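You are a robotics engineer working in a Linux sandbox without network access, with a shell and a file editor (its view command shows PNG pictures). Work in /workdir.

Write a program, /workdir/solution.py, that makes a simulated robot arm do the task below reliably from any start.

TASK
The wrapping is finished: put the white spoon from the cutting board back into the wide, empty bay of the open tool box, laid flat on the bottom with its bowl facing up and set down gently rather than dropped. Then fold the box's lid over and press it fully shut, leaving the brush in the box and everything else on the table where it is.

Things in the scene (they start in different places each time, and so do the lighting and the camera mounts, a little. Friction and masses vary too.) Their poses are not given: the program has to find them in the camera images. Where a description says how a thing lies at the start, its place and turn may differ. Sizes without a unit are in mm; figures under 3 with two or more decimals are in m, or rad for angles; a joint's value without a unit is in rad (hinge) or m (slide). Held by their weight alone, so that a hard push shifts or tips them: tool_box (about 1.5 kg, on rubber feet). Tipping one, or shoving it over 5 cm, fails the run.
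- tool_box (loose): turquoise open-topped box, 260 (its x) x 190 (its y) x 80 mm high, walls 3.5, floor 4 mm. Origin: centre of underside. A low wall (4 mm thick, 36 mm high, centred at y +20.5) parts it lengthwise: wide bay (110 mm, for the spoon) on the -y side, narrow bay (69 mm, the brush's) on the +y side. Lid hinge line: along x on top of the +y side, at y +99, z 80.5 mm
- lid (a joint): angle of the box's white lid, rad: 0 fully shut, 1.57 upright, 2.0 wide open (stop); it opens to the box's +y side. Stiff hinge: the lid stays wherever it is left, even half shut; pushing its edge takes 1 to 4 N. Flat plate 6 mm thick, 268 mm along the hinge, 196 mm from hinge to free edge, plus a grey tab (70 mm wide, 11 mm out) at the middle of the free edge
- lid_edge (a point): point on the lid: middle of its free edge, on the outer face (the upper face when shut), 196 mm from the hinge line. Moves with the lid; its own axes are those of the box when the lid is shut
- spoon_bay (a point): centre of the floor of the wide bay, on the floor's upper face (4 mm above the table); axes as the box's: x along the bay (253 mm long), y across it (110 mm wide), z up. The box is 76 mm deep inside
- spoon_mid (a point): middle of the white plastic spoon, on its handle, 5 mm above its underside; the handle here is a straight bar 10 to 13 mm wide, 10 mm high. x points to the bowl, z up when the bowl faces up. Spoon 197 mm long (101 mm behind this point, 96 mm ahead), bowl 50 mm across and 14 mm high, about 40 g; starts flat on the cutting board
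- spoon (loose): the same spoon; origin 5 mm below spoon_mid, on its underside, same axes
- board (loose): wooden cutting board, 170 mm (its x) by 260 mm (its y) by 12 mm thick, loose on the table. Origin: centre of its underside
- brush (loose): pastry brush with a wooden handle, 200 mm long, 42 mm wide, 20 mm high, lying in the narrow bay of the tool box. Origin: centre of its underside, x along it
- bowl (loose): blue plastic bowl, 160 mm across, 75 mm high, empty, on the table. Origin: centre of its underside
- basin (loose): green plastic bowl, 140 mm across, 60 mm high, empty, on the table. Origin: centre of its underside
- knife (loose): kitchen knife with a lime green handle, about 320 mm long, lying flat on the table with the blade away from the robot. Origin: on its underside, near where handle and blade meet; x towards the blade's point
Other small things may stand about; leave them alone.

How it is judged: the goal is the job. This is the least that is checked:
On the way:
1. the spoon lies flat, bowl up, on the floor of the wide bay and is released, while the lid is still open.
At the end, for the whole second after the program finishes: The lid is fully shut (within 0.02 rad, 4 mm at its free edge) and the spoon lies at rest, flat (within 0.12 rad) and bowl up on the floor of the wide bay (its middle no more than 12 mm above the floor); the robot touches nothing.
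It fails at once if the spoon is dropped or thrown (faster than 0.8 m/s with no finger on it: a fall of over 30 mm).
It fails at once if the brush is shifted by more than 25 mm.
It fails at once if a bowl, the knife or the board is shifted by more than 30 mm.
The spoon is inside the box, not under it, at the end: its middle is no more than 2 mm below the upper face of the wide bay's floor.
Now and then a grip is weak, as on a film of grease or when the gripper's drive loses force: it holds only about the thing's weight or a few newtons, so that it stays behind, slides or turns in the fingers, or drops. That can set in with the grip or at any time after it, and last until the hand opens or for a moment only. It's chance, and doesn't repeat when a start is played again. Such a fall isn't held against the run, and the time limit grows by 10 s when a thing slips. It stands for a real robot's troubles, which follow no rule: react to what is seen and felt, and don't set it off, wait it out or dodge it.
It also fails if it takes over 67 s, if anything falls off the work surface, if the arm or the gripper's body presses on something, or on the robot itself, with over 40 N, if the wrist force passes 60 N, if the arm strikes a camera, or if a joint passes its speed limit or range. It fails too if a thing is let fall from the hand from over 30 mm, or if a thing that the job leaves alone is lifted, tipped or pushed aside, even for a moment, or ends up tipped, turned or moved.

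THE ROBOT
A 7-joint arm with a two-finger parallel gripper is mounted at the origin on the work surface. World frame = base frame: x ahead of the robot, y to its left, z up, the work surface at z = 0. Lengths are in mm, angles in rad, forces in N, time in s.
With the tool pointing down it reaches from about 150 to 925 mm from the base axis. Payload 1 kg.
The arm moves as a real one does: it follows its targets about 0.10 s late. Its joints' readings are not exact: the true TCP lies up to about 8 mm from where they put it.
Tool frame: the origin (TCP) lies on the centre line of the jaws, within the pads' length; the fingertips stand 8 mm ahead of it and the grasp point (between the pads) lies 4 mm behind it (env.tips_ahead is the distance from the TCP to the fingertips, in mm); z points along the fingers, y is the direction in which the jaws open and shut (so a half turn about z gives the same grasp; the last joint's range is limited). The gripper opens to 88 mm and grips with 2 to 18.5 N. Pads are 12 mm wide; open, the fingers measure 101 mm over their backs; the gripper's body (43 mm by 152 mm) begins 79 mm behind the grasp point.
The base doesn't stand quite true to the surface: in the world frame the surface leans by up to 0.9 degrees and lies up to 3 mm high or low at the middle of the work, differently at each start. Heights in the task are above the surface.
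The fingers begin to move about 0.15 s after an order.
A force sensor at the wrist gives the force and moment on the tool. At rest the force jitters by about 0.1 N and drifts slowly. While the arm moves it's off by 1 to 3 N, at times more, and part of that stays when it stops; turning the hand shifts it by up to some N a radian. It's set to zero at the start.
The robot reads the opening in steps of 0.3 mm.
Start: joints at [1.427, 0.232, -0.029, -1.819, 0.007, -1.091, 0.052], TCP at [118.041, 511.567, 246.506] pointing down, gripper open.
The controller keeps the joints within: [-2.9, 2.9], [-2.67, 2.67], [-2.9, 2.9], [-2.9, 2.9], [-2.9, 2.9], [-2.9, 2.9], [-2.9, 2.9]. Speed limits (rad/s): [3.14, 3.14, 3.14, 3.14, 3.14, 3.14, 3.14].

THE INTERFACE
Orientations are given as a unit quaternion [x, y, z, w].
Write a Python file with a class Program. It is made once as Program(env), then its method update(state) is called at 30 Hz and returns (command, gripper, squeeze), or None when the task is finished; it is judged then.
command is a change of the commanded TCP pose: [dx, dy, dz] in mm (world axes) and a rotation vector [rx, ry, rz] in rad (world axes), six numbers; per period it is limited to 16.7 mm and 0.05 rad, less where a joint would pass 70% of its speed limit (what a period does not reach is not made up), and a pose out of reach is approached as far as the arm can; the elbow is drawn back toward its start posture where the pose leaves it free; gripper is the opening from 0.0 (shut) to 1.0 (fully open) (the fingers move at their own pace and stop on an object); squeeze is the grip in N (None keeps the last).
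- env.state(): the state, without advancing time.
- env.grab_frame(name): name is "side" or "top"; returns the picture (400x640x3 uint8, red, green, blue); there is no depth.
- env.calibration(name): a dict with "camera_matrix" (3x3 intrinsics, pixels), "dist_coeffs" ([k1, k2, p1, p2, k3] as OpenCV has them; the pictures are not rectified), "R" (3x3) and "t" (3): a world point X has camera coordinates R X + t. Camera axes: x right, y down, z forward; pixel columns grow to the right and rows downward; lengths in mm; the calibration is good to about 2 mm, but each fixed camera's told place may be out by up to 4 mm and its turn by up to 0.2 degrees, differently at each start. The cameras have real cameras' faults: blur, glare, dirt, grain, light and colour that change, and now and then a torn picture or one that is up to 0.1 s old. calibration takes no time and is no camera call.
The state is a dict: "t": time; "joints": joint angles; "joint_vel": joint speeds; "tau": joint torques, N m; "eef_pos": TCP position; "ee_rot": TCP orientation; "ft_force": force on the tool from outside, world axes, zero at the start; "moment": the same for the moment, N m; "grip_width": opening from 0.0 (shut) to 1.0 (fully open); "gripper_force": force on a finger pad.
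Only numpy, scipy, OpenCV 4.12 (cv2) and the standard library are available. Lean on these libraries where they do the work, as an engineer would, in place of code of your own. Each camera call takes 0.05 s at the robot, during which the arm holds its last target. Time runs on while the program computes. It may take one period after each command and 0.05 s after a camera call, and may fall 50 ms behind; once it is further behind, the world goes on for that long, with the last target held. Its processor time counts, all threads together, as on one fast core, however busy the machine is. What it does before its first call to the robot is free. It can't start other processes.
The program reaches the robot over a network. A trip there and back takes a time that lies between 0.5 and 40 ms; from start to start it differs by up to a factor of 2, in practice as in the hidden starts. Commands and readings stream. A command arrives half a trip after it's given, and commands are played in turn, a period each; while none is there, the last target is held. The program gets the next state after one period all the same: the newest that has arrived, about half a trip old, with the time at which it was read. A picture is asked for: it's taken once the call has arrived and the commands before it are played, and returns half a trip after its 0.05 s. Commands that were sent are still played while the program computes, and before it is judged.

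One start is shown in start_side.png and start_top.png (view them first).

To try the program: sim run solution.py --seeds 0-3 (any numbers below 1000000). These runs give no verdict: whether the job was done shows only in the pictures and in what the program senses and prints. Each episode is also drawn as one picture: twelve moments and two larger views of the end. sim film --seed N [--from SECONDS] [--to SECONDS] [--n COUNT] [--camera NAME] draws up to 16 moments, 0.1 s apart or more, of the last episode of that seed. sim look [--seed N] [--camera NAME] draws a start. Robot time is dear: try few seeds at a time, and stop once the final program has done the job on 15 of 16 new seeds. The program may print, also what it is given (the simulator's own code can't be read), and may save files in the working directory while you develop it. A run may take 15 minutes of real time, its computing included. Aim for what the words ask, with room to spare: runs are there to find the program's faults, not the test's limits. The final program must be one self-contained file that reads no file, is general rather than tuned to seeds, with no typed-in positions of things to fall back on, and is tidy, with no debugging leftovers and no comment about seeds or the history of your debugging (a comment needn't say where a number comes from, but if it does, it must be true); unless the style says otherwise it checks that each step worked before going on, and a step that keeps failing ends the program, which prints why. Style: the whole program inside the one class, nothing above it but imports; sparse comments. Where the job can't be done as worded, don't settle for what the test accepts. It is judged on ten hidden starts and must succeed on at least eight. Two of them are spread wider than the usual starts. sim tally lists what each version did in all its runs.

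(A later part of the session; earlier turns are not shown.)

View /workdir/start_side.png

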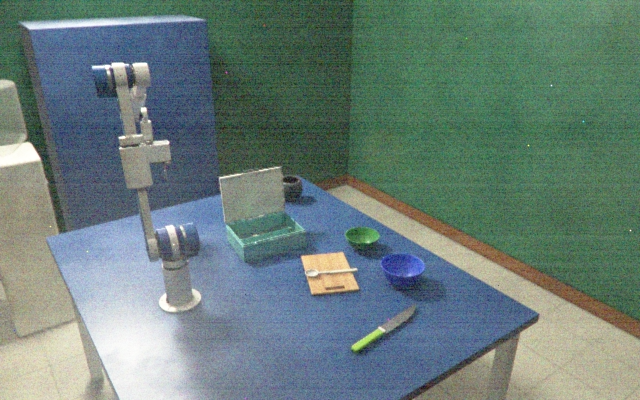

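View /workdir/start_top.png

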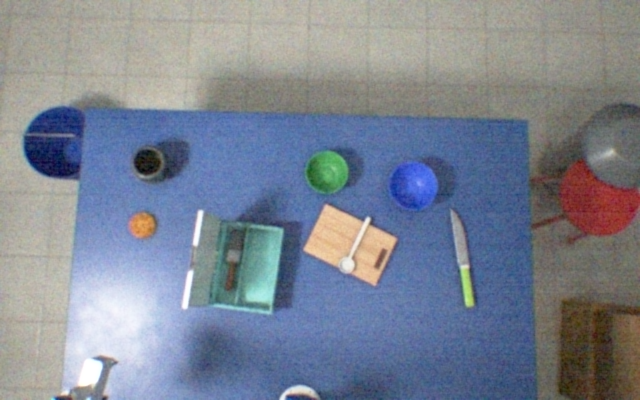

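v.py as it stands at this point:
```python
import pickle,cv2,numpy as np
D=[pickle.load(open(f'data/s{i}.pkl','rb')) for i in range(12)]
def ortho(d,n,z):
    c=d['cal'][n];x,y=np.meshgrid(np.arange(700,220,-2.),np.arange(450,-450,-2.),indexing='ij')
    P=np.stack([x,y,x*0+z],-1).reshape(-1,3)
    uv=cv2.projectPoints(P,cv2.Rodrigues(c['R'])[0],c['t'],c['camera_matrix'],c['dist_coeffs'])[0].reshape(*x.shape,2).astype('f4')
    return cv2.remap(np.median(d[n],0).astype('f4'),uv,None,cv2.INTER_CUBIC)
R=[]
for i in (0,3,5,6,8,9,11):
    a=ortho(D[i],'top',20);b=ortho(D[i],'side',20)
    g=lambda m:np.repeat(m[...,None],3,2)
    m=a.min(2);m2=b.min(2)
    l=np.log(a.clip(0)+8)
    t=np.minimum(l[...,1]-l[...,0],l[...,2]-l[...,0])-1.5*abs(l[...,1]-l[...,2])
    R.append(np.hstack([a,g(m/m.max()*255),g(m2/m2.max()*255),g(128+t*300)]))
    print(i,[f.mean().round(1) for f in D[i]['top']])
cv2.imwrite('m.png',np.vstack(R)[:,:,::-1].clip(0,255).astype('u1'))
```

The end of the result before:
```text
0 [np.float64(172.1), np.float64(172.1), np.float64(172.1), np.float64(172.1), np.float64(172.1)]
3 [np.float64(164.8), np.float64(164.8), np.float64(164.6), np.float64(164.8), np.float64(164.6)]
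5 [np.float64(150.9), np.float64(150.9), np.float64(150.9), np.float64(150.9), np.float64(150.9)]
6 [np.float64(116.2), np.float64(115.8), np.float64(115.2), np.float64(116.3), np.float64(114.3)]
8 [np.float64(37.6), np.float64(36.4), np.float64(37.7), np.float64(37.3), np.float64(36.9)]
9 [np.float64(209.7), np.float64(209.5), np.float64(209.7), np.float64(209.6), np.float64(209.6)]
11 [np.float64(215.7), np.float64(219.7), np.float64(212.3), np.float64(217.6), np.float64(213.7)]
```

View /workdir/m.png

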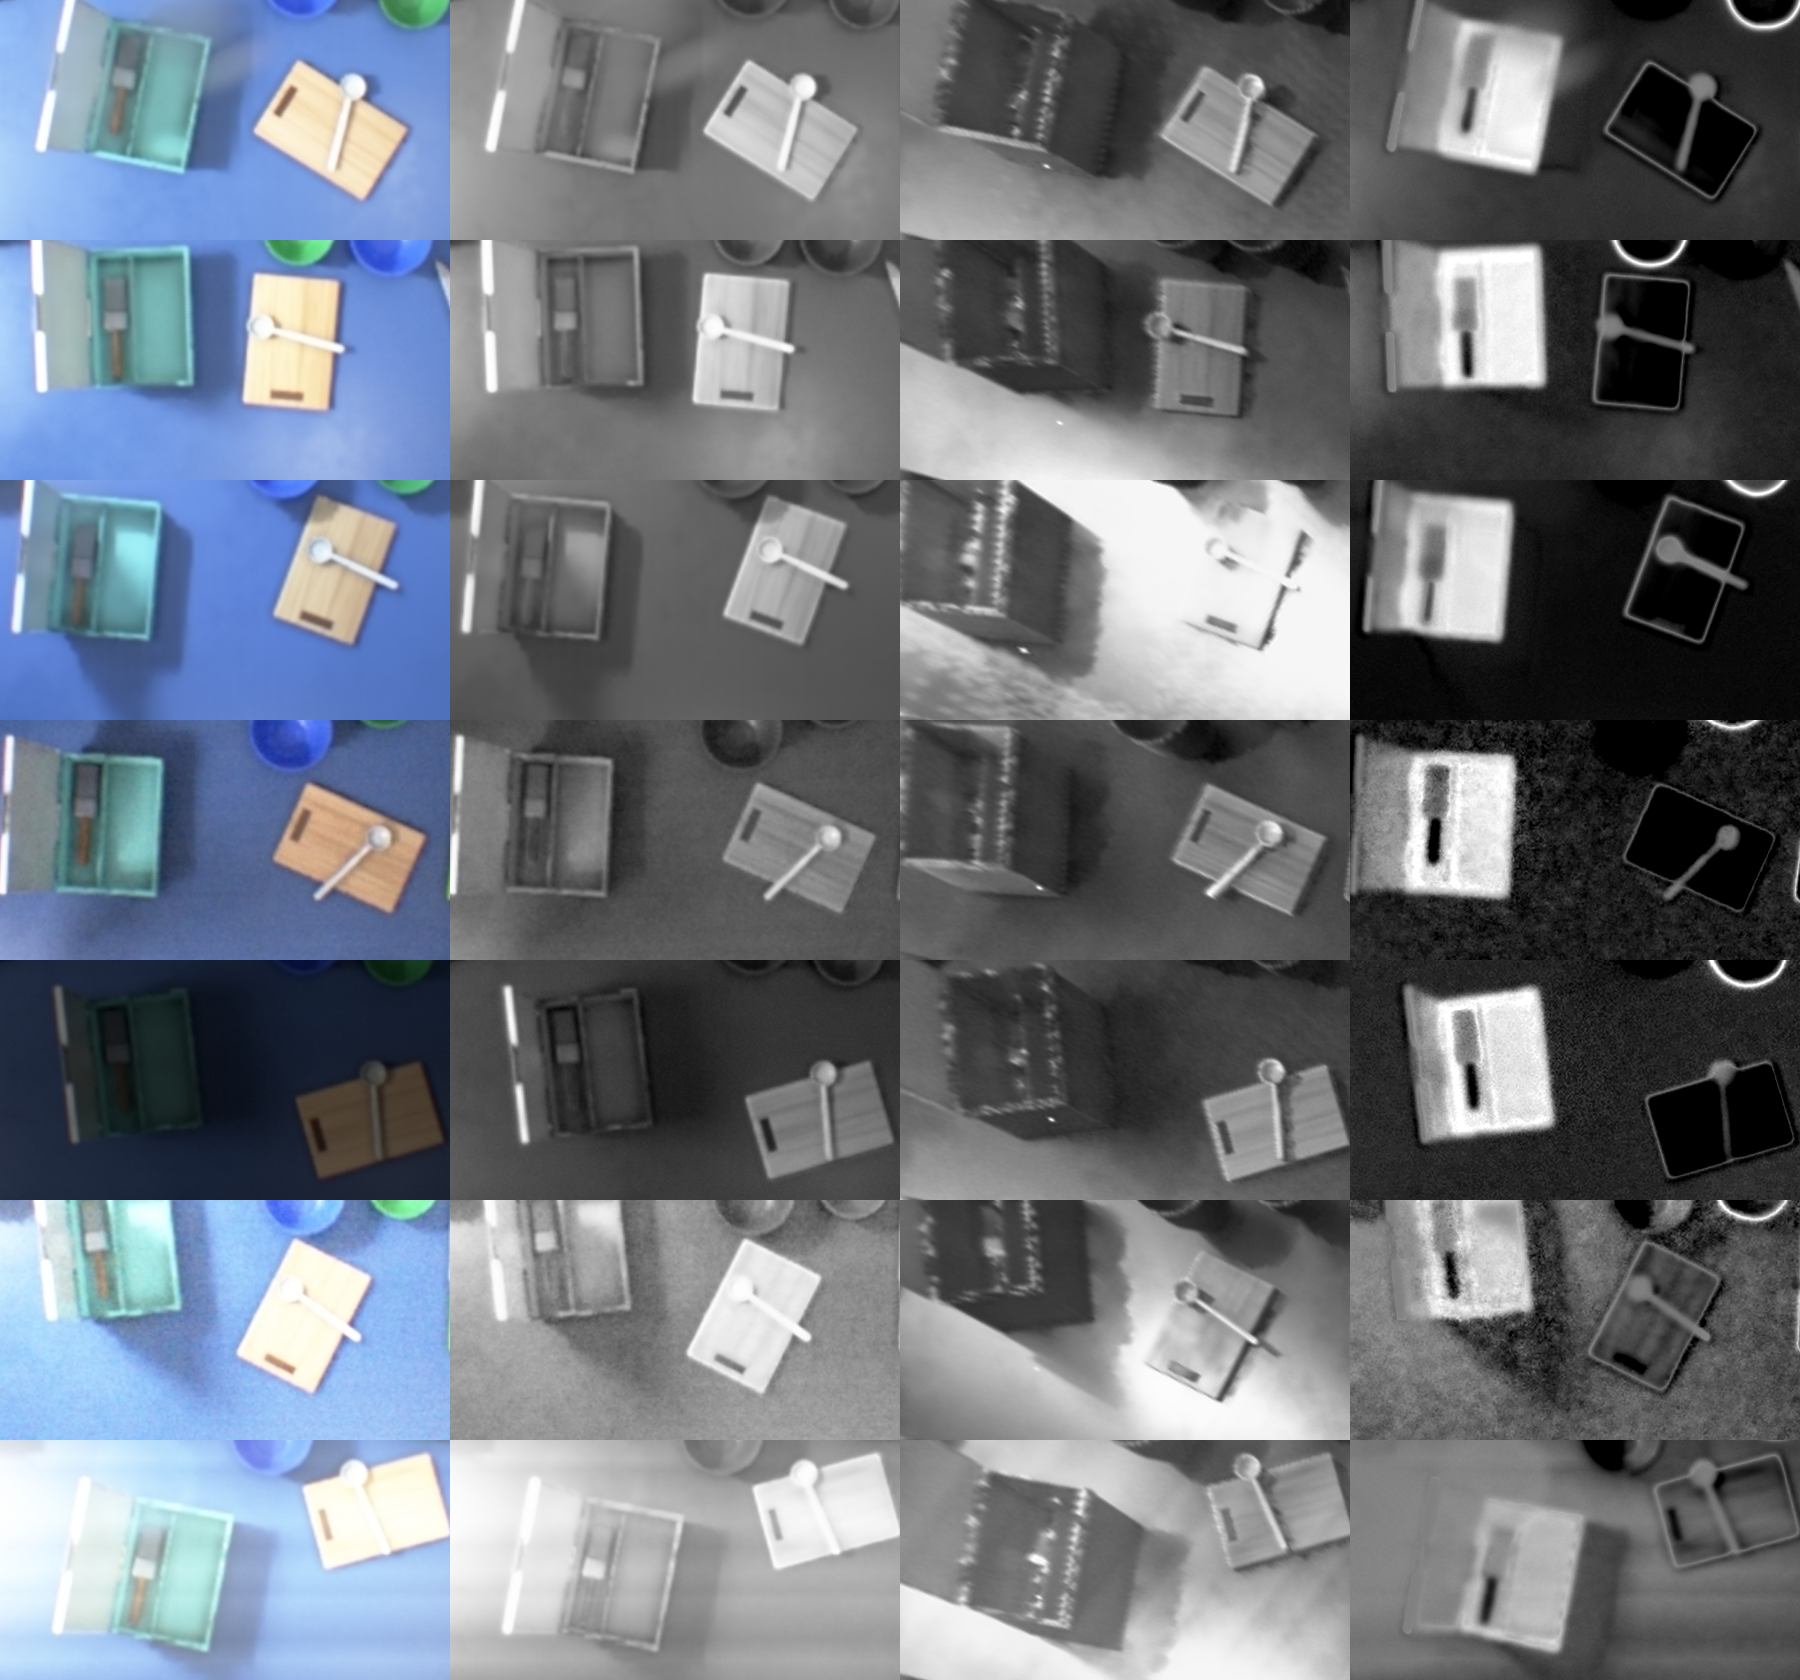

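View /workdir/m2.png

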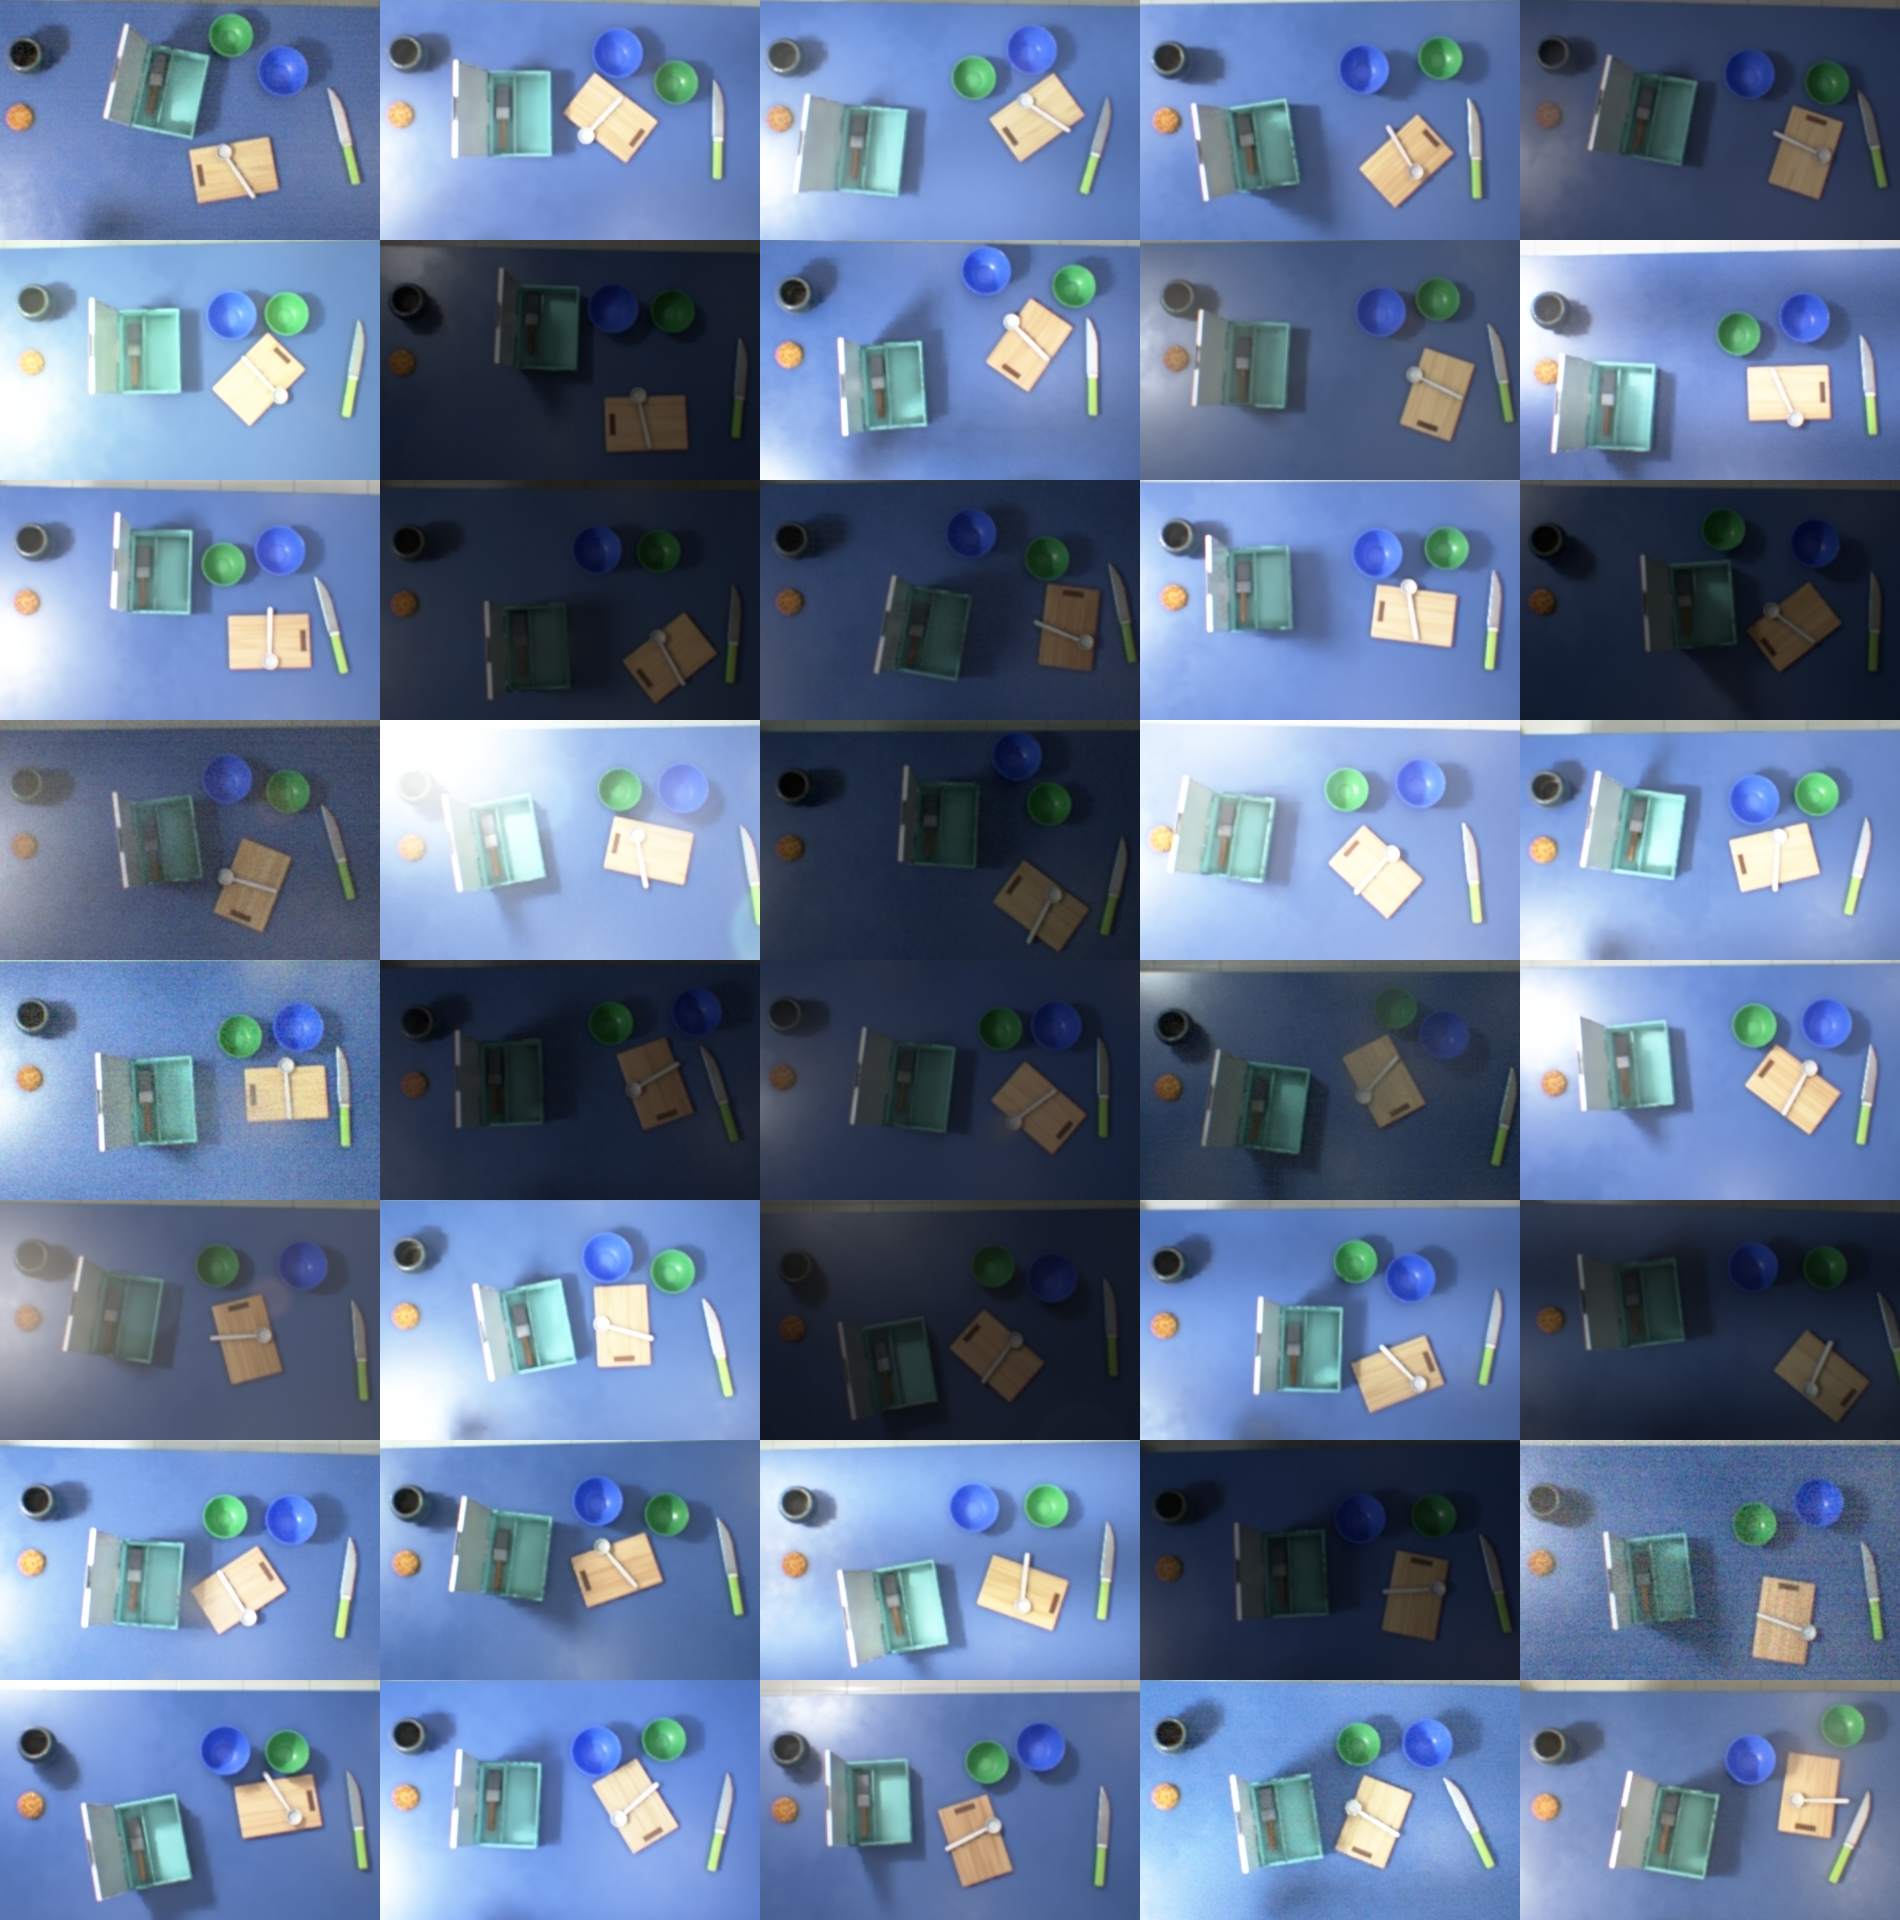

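```bash
cd /workdir; cat > head.py <<'E'
import cv2
import numpy as np
from scipy import ndimage, optimize
from scipy.spatial.transform import Rotation


class Program:
    BOX = (130.0, 95.0, 80.0)  # half length, half width, height
    HINGE = (99.0, 80.5)
    BAY_Y, FLOOR, BOARD = -36.5, 4.0, 12.0
E
cat > vis.py <<'E'

    # ---- Vision. A flat pose is (x, y, yaw). ----

    @staticmethod
    def to_world(pose, points):
        pose, points = np.asarray(pose), np.asarray(points)
        c, s = np.cos(pose[..., 2]), np.sin(pose[..., 2])
        x, y, z = np.moveaxis(points, -1, 0)
        return np.stack(np.broadcast_arrays(pose[..., 0] + c * x - s * y, pose[..., 1] + s * x + c * y, z), -1)

    def to_local(self, pose, points):
        return self.to_world([0, 0, -pose[2]], np.asarray(points) - [pose[0], pose[1], 0])

    def project(self, camera, points):
        cal = self.cal[camera]
        pixels, _ = cv2.projectPoints(np.array(points, float).reshape(-1, 3), cv2.Rodrigues(cal["R"])[0],
                                      cal["t"], cal["camera_matrix"], cal["dist_coeffs"])
        return pixels.reshape(*np.shape(points)[:-1], 2).astype(np.float32)

    def unproject(self, camera, pixel, z):
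        cal = self.cal[camera]
        ray = cv2.undistortPoints(np.array([[pixel]], float), cal["camera_matrix"], cal["dist_coeffs"])
        ray, eye = cal["R"].T @ np.append(ray, 1), -cal["R"].T @ cal["t"]
        return eye + ray * (z - eye[2]) / ray[2]

    @staticmethod
    def sample(image, pixels):
        return cv2.remap(image, np.asarray(pixels, np.float32), None, cv2.INTER_LINEAR,
                         borderMode=cv2.BORDER_REPLICATE)

    @staticmethod
    def maximise(score, start, steps):
        simplex = np.vstack([np.zeros(len(steps)), np.eye(len(steps))])
        fit = optimize.minimize(lambda u: -score(start + u * steps), simplex[0], method="Nelder-Mead",
                                options={"initial_simplex": simplex, "xatol": 0.05, "fatol": 1e-3})
        return start + fit.x * steps, -fit.fun

    def photo(self, camera, count=5):
        """Log colours, averaged over several frames without each pixel's extremes."""
        frames = np.array([self.env.grab_frame(camera) for _ in range(count)])
        mean = (frames.sum(0, dtype=np.float32) - frames.min(0) - frames.max(0)) / (count - 2)
        return np.log(cv2.GaussianBlur(mean, (0, 0), 0.6) + 6)

    def patch_centre(self, feature, size, z):
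        """Where in the top view a patch of about this size stands out most from its surroundings."""
        cal = self.cal["top"]
        n = int(size * cal["camera_matrix"][0, 0] / cal["t"][2]) | 1
        smooth = cv2.blur(feature, (5, 5))
        raised = cv2.morphologyEx(smooth, cv2.MORPH_TOPHAT, np.ones((2 * n + 1, 2 * n + 1)))
        response = cv2.GaussianBlur(raised * self.table, (0, 0), n / 3)
        return self.unproject("top", cv2.minMaxLoc(response)[3], z)[:2]

    @staticmethod
    def find_table(top):
        blue = cv2.blur(top[..., 2] - top[..., 0], (7, 7))
        blue = (blue > np.percentile(blue, [25, 80]) @ [0.6, 0.4]).astype(np.uint8)
        outlines, _ = cv2.findContours(blue, cv2.RETR_EXTERNAL, cv2.CHAIN_APPROX_SIMPLE)
        return cv2.fillConvexPoly(np.zeros_like(blue), cv2.convexHull(max(outlines, key=cv2.contourArea)), 1)

    def outline_contrast(self, feature, pose, size):
        """How much higher the feature is just inside a block's outline than just outside, seen from the top."""
        corners = np.array([(x, y, z) for x in (-1, 1) for y in (-1, 1) for z in (0, 1)]) * size
        hull = cv2.convexHull(self.project("top", self.to_world(pose, corners)))
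        sides = np.roll(hull, -1, 0) - hull
        lengths = np.linalg.norm(sides, axis=2, keepdims=True) + 1e-6
        inward = sides[..., ::-1] * [-1, 1] / lengths
        line = hull + sides * np.linspace(0.03, 0.97, 24)[:, None]
        step = sum(self.sample(feature, line + d * inward) - self.sample(feature, line - d * inward)
                   for d in (1, 2, 4)) / 3
        return np.average(np.tanh(step / 0.3).mean(1), weights=lengths.ravel())

    def find_block(self, feature, size):
        centre = self.patch_centre(feature, 2 * max(size), size[2])
        starts = [np.array([*(centre + [dx, dy]), yaw]) for dx in (-20, 0, 20) for dy in range(-45, 46, 15)
                  for yaw in np.arange(-np.pi / 2, np.pi / 2, 0.15)]
        starts.sort(key=lambda p: -self.outline_contrast(feature, p, size))
        fits = [self.maximise(lambda p: self.outline_contrast(feature, p, size), p, [8, 8, 0.06]) for p in starts[:5]]
        return max(fits, key=lambda fit: fit[1])

    @staticmethod
    def turquoise(image):
        r, g, b = cv2.split(image)
        return np.minimum(g, b) - r - 1.5 * abs(g - b)

    def lid_point(self, angle, radius, out=0.0, x=0.0):
        """In the box's frame: a point at a radius along the lid and some way out on its outer side."""
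        c, s = np.cos(angle), np.sin(angle)
        return np.stack(np.broadcast_arrays(x, self.HINGE[0] - radius * c + out * s,
                                            self.HINGE[1] + radius * s + out * c), -1)

    def find_lid(self, views, box):
        """The lid angle whose three free edges best match edges in the pictures, and how well."""
        angles = np.arange(0, 2.11, 0.02)[:, None]
        radii, xs = np.linspace(40, 190, 16), np.r_[-130:-40:8j, 40:130:8j]
        score = 0
        for camera, image in views.items():
            for radius, x in ((radii, -134), (radii, 134), (196, xs)):
                line = self.project(camera, self.to_world(box, self.lid_point(angles, radius, 3, x)))
                normal = (line[:, -1:] - line[:, :1])[..., ::-1] * [-1, 1]
                normal /= np.linalg.norm(normal, axis=2, keepdims=True) + 1e-6
                across = np.array([self.sample(image, line + d * normal) for d in range(-3, 4)])
                step = np.linalg.norm(across[2:] - across[:-2], axis=-1)
                score = score + np.tanh(step / 0.25).mean(2).max(0) + np.tanh(step / 0.25).mean((0, 2))
        return angles[score.argmax(), 0], score.max() / (6 * len(views))

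    def find_spoon(self, top, centre, reach, z, before=None):
        """Best pose and score of a pale handle with a round bowl, its middle within reach of the centre."""
        cell, half = 2.0, reach + 130
        xs, ys = np.meshgrid(*[c + np.arange(-half, half, cell) for c in centre])
        pixels = self.project("top", np.dstack([xs, ys, np.full_like(xs, z)]))
        # White is bluer than wood, and redder than the table and the box.
        mix = np.float32([[-0.6, 0, 1], [0.8, -0.2, -0.2]])
        plan = cv2.transform(self.sample(top, pixels), mix)
        inside = [(x, 0, 0) for x in np.linspace(-92, 34, 10)]
        left, right = np.add(inside, [0, 14, 0]).tolist(), np.add(inside, [0, -14, 0]).tolist()
        for a in np.linspace(-2.3, 2.3, 7):
            inside.append((71 + 17 * np.cos(a), 17 * np.sin(a), 0))
            left.append((71 + 33 * np.cos(a + 0.2), 33 * np.sin(a + 0.2), 0))
            right.append((71 + 33 * np.cos(a - 0.2), 33 * np.sin(a - 0.2), 0))
        probes = np.float32(inside + [(-94, 0, 0)] + left + [(-109, 2, 0)] + right + [(-109, -2, 0)])

        def score(poses, scale):
            spots = (self.to_world(np.float32(poses).reshape(-1, 1, 3), probes)[..., :2] + half) / cell
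            middle, a, b = np.split(self.sample(plan, spots), 3, 1)
            contrast = middle - np.maximum(a, b)
            return np.tanh(np.maximum(contrast[..., 0], contrast[..., 1]) / scale).mean(1)

        grid = np.mgrid[-reach:reach:5.0, -reach:reach:5.0].reshape(2, -1).T
        grid = grid[np.hypot(*grid.T) < reach]
        starts = []
        for yaw in np.arange(-np.pi, np.pi, 0.09):
            poses = np.c_[grid, np.full(len(grid), yaw)]
            starts.append(poses[score(poses, 0.08).argmax()])
        starts = np.array(starts)[np.argsort(-score(starts, 0.08))[:6]]
        fits = np.array([self.maximise(lambda p: score(p, 0.2)[0], p, [3, 3, 0.03])[0] for p in starts])
        scores = score(fits, 0.06)
        return fits[scores.argmax()] + [*centre, 0], scores.max()
E
cat > off.py <<'E'
import pickle,cv2,numpy as np,time,glob,sys
exec(open('head.py').read()+open('vis.py').read())
D=[pickle.load(open(f'data/s{i}.pkl','rb')) for i in range(12)]
for i in range(9,49): D.append({'cal':D[10]['cal'],'top':[cv2.imread(f'pics/look_{i}.png')[:,:,::-1]]*5})
class Env:
    def __init__(s,d): s.d=d;s.i=0
    def grab_frame(s,n): s.i+=1;return s.d[n][s.i%5]
O=[]
for k,d in enumerate(D):
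    p=Program();p.env=Env(d);p.cal=d['cal'];t=time.process_time()
    V={n:p.photo(n) for n in('top','side') if n in d};top=V['top']
    p.table=p.find_table(top)
    box,sb=p.find_block(p.turquoise(top),p.BOX)
    bo,so=p.find_block(top[...,0]-top[...,2],(85,130,12))
    l=p.find_lid(V,box);l2=p.find_lid(V,box+[0,0,np.pi])
    sp,ss=p.find_spoon(top,bo[:2],90,21)
    print(k,box.round(2),round(sb,2),round(so,2),np.round(l,2),np.round(l2,2),(sp-bo).round(1),round(ss,2),round(time.process_time()-t,2))
    im=np.exp(top);im=(im/np.percentile(im[100:340,120:500],99)*255).clip(0,255).astype('u1');im=cv2.resize(im,None,fx=2,fy=2)
    def L(pose,P): cv2.polylines(im,[((p.project('top',p.to_world(pose,np.array(P,float)))*2+.5)*16).astype('i4')],True,(255,0,0),1,cv2.LINE_AA,4)
    q=np.array([(1,1,1),(1,-1,1),(-1,-1,1),(-1,1,1)])
    L(box,q*p.BOX);L(bo,q*(85,130,12));L(box,p.lid_point(l[0],196,3,np.array([-134,134])))
    L(sp,[(-101,0,21),(46,0,21)]);L(sp,[(71+25*np.cos(a),25*np.sin(a),21) for a in np.arange(0,6.3,.3)])
    O.append(cv2.resize(im[230:660,290:900,::-1],None,fx=.6,fy=.6,interpolation=cv2.INTER_AREA))
O+=[O[0]*0]*3
cv2.imwrite('m.png',np.vstack([np.hstack(O[i:i+5]) for i in range(0,30,5)]))
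cv2.imwrite('m2.png',np.vstack([np.hstack(O[i:i+5]) for i in range(30,55,5)]))
E
python -c "
import numpy as np;np.set_printoptions(suppress=True);exec(open('off.py').read())"
```

View /workdir/m.png

View /workdir/m2.png

```text
0 [507.01 148.66  -0.19] 0.63 0.89 [0.   0.72] [0.   0.66] [ 25.  -23.6   0.3] 0.99 0.34
1 [427.59 180.14   0.18] 0.76 0.95 [0.   0.83] [0.   0.75] [-3.4 14.  -0.3] 0.99 0.32
2 [499.77 131.02  -0.17] 0.74 0.94 [1.72 0.74] [0.02 0.7 ] [10.2  7.8 -2.7] 1.0 0.32
3 [ 503.54 -569.54    0.27] 0.2 0.91 [1.86 0.33] [0.3  0.32] [11.5 -5.8 -0.2] 0.87 0.32
4 [572.46 183.43  -0.17] 0.74 0.95 [0.   0.79] [0.  0.7] [-28.3  -8.6   0.4] 1.0 0.31
5 [522.92 232.21  -0.11] 0.75 0.95 [0.   0.79] [0.   0.69] [  7.6 -36.5  -0.1] 1.0 0.3
6 [490.59 224.51  -0.05] 0.77 0.93 [0.02 0.87] [0.   0.78] [-28.8  -2.3  -0.4] 1.0 0.3
7 [ 486.52 -575.65    0.26] 0.19 0.95 [1.86 0.4 ] [0.2  0.35] [0.9 3.8 3.6] 0.97 0.3
8 [492.17 152.96   0.12] 0.79 0.92 [1.68 0.79] [0.   0.67] [24.5 -5.9 -0.2] 0.99 0.3
9 [ 646.7  -549.01   -0.05] 0.15 0.82 [1.84 0.38] [0.24 0.34] [  9.5 -32.6  -0.2] 0.82 0.32
10 [544.24 162.22  -0.14] 0.79 0.93 [0.   0.69] [0.02 0.6 ] [ 19.1 -17.    2.8] 0.97 0.31
11 [430.29 100.9   -0.2 ] 0.48 0.69 [0.   0.65] [0.   0.53] [10.5 27.5  0.1] 0.81 0.31
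12 [ 530.95 -538.61    0.12] 0.15 0.92 [1.78 0.53] [0.32 0.32] [-6.2 -7.2  0.4] 0.99 0.31
13 [589.67 186.4   -0.  ] 0.71 0.89 [0.   0.77] [0.   0.69] [-9.6 35.7  3.1] 1.0 0.3
14 [476.32 277.17  -0.11] 0.63 0.92 [0.   0.75] [0.02 0.64] [  7.1 -22.9   0.3] 0.99 0.3
15 [487.34 240.73   0.12] 0.74 0.94 [0.  0.8] [0.   0.66] [27.9 10.7 -3.3] 1.0 0.3
16 [575.36 189.27  -0.21] 0.75 0.94 [0.   0.79] [0.02 0.71] [20.1 11.6 -3.2] 1.0 0.31
17 [ 550.52 -560.31   -1.56] 0.15 0.82 [1.18 0.19] [1.38 0.25] [-10.6 -20.9  -3.1] 0.95 0.32
18 [ 434.67 -452.9    -0.22] 0.12 0.93 [1.72 0.5 ] [0.94 0.46] [18.4 11.   0.2] 1.0 0.31
19 [487.93 208.17   0.04] 0.74 0.9 [0.   0.85] [0.   0.74] [19.5 11.8 -0.2] 1.0 0.31
20 [ 380.64 -483.01   -0.38] 0.22 0.9 [1.78 0.5 ] [0.   0.32] [34.5 17.3 -0.1] 1.0 0.32
21 [426.02 310.28  -0.09] 0.69 0.84 [0.   0.82] [0.   0.68] [-22.4  12.7  -2.7] 0.94 0.31
22 [ 495.2  -498.46    0.14] 0.18 0.91 [1.78 0.69] [0.   0.27] [3.7 0.8 3.1] 0.99 0.32
23 [ 372.92 -535.79   -1.6 ] 0.22 0.94 [0.   0.29] [0.   0.28] [ 0.2  7.3 -0.2] 0.98 0.32
24 [462.77  79.59  -0.19] 0.7 0.95 [0.   0.81] [0.02 0.71] [-21.1  23.   -3.4] 1.0 0.31
25 [607.39 250.32   0.02] 0.76 0.89 [1.54 0.64] [0.   0.56] [20.4 10.7  0.2] 0.98 0.31
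26 [ 573.02 -444.02    0.67] 0.28 0.95 [1.76 0.73] [0.   0.53] [11.6 17.5  0.3] 1.0 0.32
27 [563.36  94.74   0.12] 0.55 0.87 [0.02 0.66] [0.08 0.48] [ 8.4 20.9  0.1] 1.0 0.3
28 [ 395.99 -623.97   -0.06] 0.17 0.7 [1.8  0.32] [0.18 0.21] [-17.4  32.6   0.4] 0.86 0.31
29 [ 336.83 -566.79   -1.58] 0.2 0.94 [0.   0.35] [1.14 0.46] [-26.1  -0.    0.2] 1.0 0.32
30 [ 502.54 -540.29   -1.57] 0.19 0.76 [0.94 0.33] [2.08 0.25] [ 7.7 -1.1 -0. ] 0.88 0.31
31 [592.5  217.45  -0.17] 0.65 0.85 [0.   0.86] [0.   0.73] [-6.  -4.6 -0.3] 0.93 0.32
32 [ 489.38 -571.83    1.5 ] 0.3 0.86 [0.   0.46] [1.58 0.5 ] [25.1 -1.  -0. ] 1.0 0.32
33 [ 592.01 -515.17    0.21] 0.22 0.94 [1.8  0.58] [0.28 0.39] [20.   2.8  3.3] 0.95 0.32
34 [ 544.93 -542.66   -0.09] 0.21 0.91 [1.78 0.75] [1.36 0.33] [ 0.1 26.8  3. ] 0.99 0.33
35 [622.76 872.5   -1.62] 0.26 0.81 [0.04 0.55] [0.08 0.6 ] [ 6.  20.7  3.5] 0.97 0.34
36 [ 485.05 -552.74   -0.23] 0.18 0.91 [1.8  0.77] [2.06 0.33] [  4.2 -13.3   0.1] 0.99 0.33
37 [ 532.95 -415.93    0.15] 0.19 0.89 [0.   0.29] [1.2  0.36] [ 8.5 19.4 -0.2] 1.0 0.33
38 [545.03 125.75   0.17] 0.66 0.88 [0.02 0.83] [0.14 0.71] [-17.7  -4.    2.8] 0.89 0.31
39 [ 544.94 -568.79   -0.05] 0.16 0.9 [1.8  0.54] [1.34 0.34] [ -3.6 -13.1   0. ] 1.0 0.32
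40 [473.88  88.7   -0.05] 0.76 0.95 [0.   0.85] [0.02 0.72] [ 14.6 -16.1  -2.7] 1.0 0.31
41 [626.26 218.16   0.11] 0.72 0.93 [0.   0.78] [0.04 0.62] [20.6 15.1  3.4] 0.97 0.32
42 [ 490.56 -592.69    1.39] 0.19 0.79 [0.   0.34] [1.32 0.43] [-30.9   7.9  -3.1] 0.97 0.32
43 [583.37 193.24  -0.16] 0.74 0.92 [0.   0.76] [0.66 0.59] [19.1 -0.7  0.3] 1.0 0.32
44 [419.53 151.31   0.14] 0.69 0.93 [0.   0.83] [0.  0.7] [31.4 -4.8  3.4] 1.0 0.32
45 [523.98 137.95   0.03] 0.8 0.95 [0.   0.83] [0.02 0.74] [17.8  3.9 -2.9] 1.0 0.32
46 [ 531.89 -553.53    0.73] 0.17 0.88 [1.44 0.4 ] [1.86 0.44] [-15.7 -13.6  -3.3] 1.0 0.32
47 [628.08 864.93   1.54] 0.28 0.94 [0.1 0.6] [0.06 0.56] [24.  -9.5 -2.7] 1.0 0.33
48 [555.09 224.26  -0.07] 0.76 0.91 [0.   0.79] [0.   0.68] [7.3 1.9 3.3] 0.93 0.33
49 [ 438.69 -352.53   -0.26] 0.22 0.93 [2.   0.35] [1.4  0.47] [18.   4.3  0.1] 1.0 0.34
50 [ 515.16 -487.77    0.33] 0.18 0.89 [1.76 0.77] [0.36 0.35] [ 5.5  6.7 -0.2] 0.99 0.33
51 [ 429.47 -549.8     1.53] 0.22 0.83 [0.   0.32] [1.68 0.42] [-19.9 -28.2   0.1] 1.0 0.32
```

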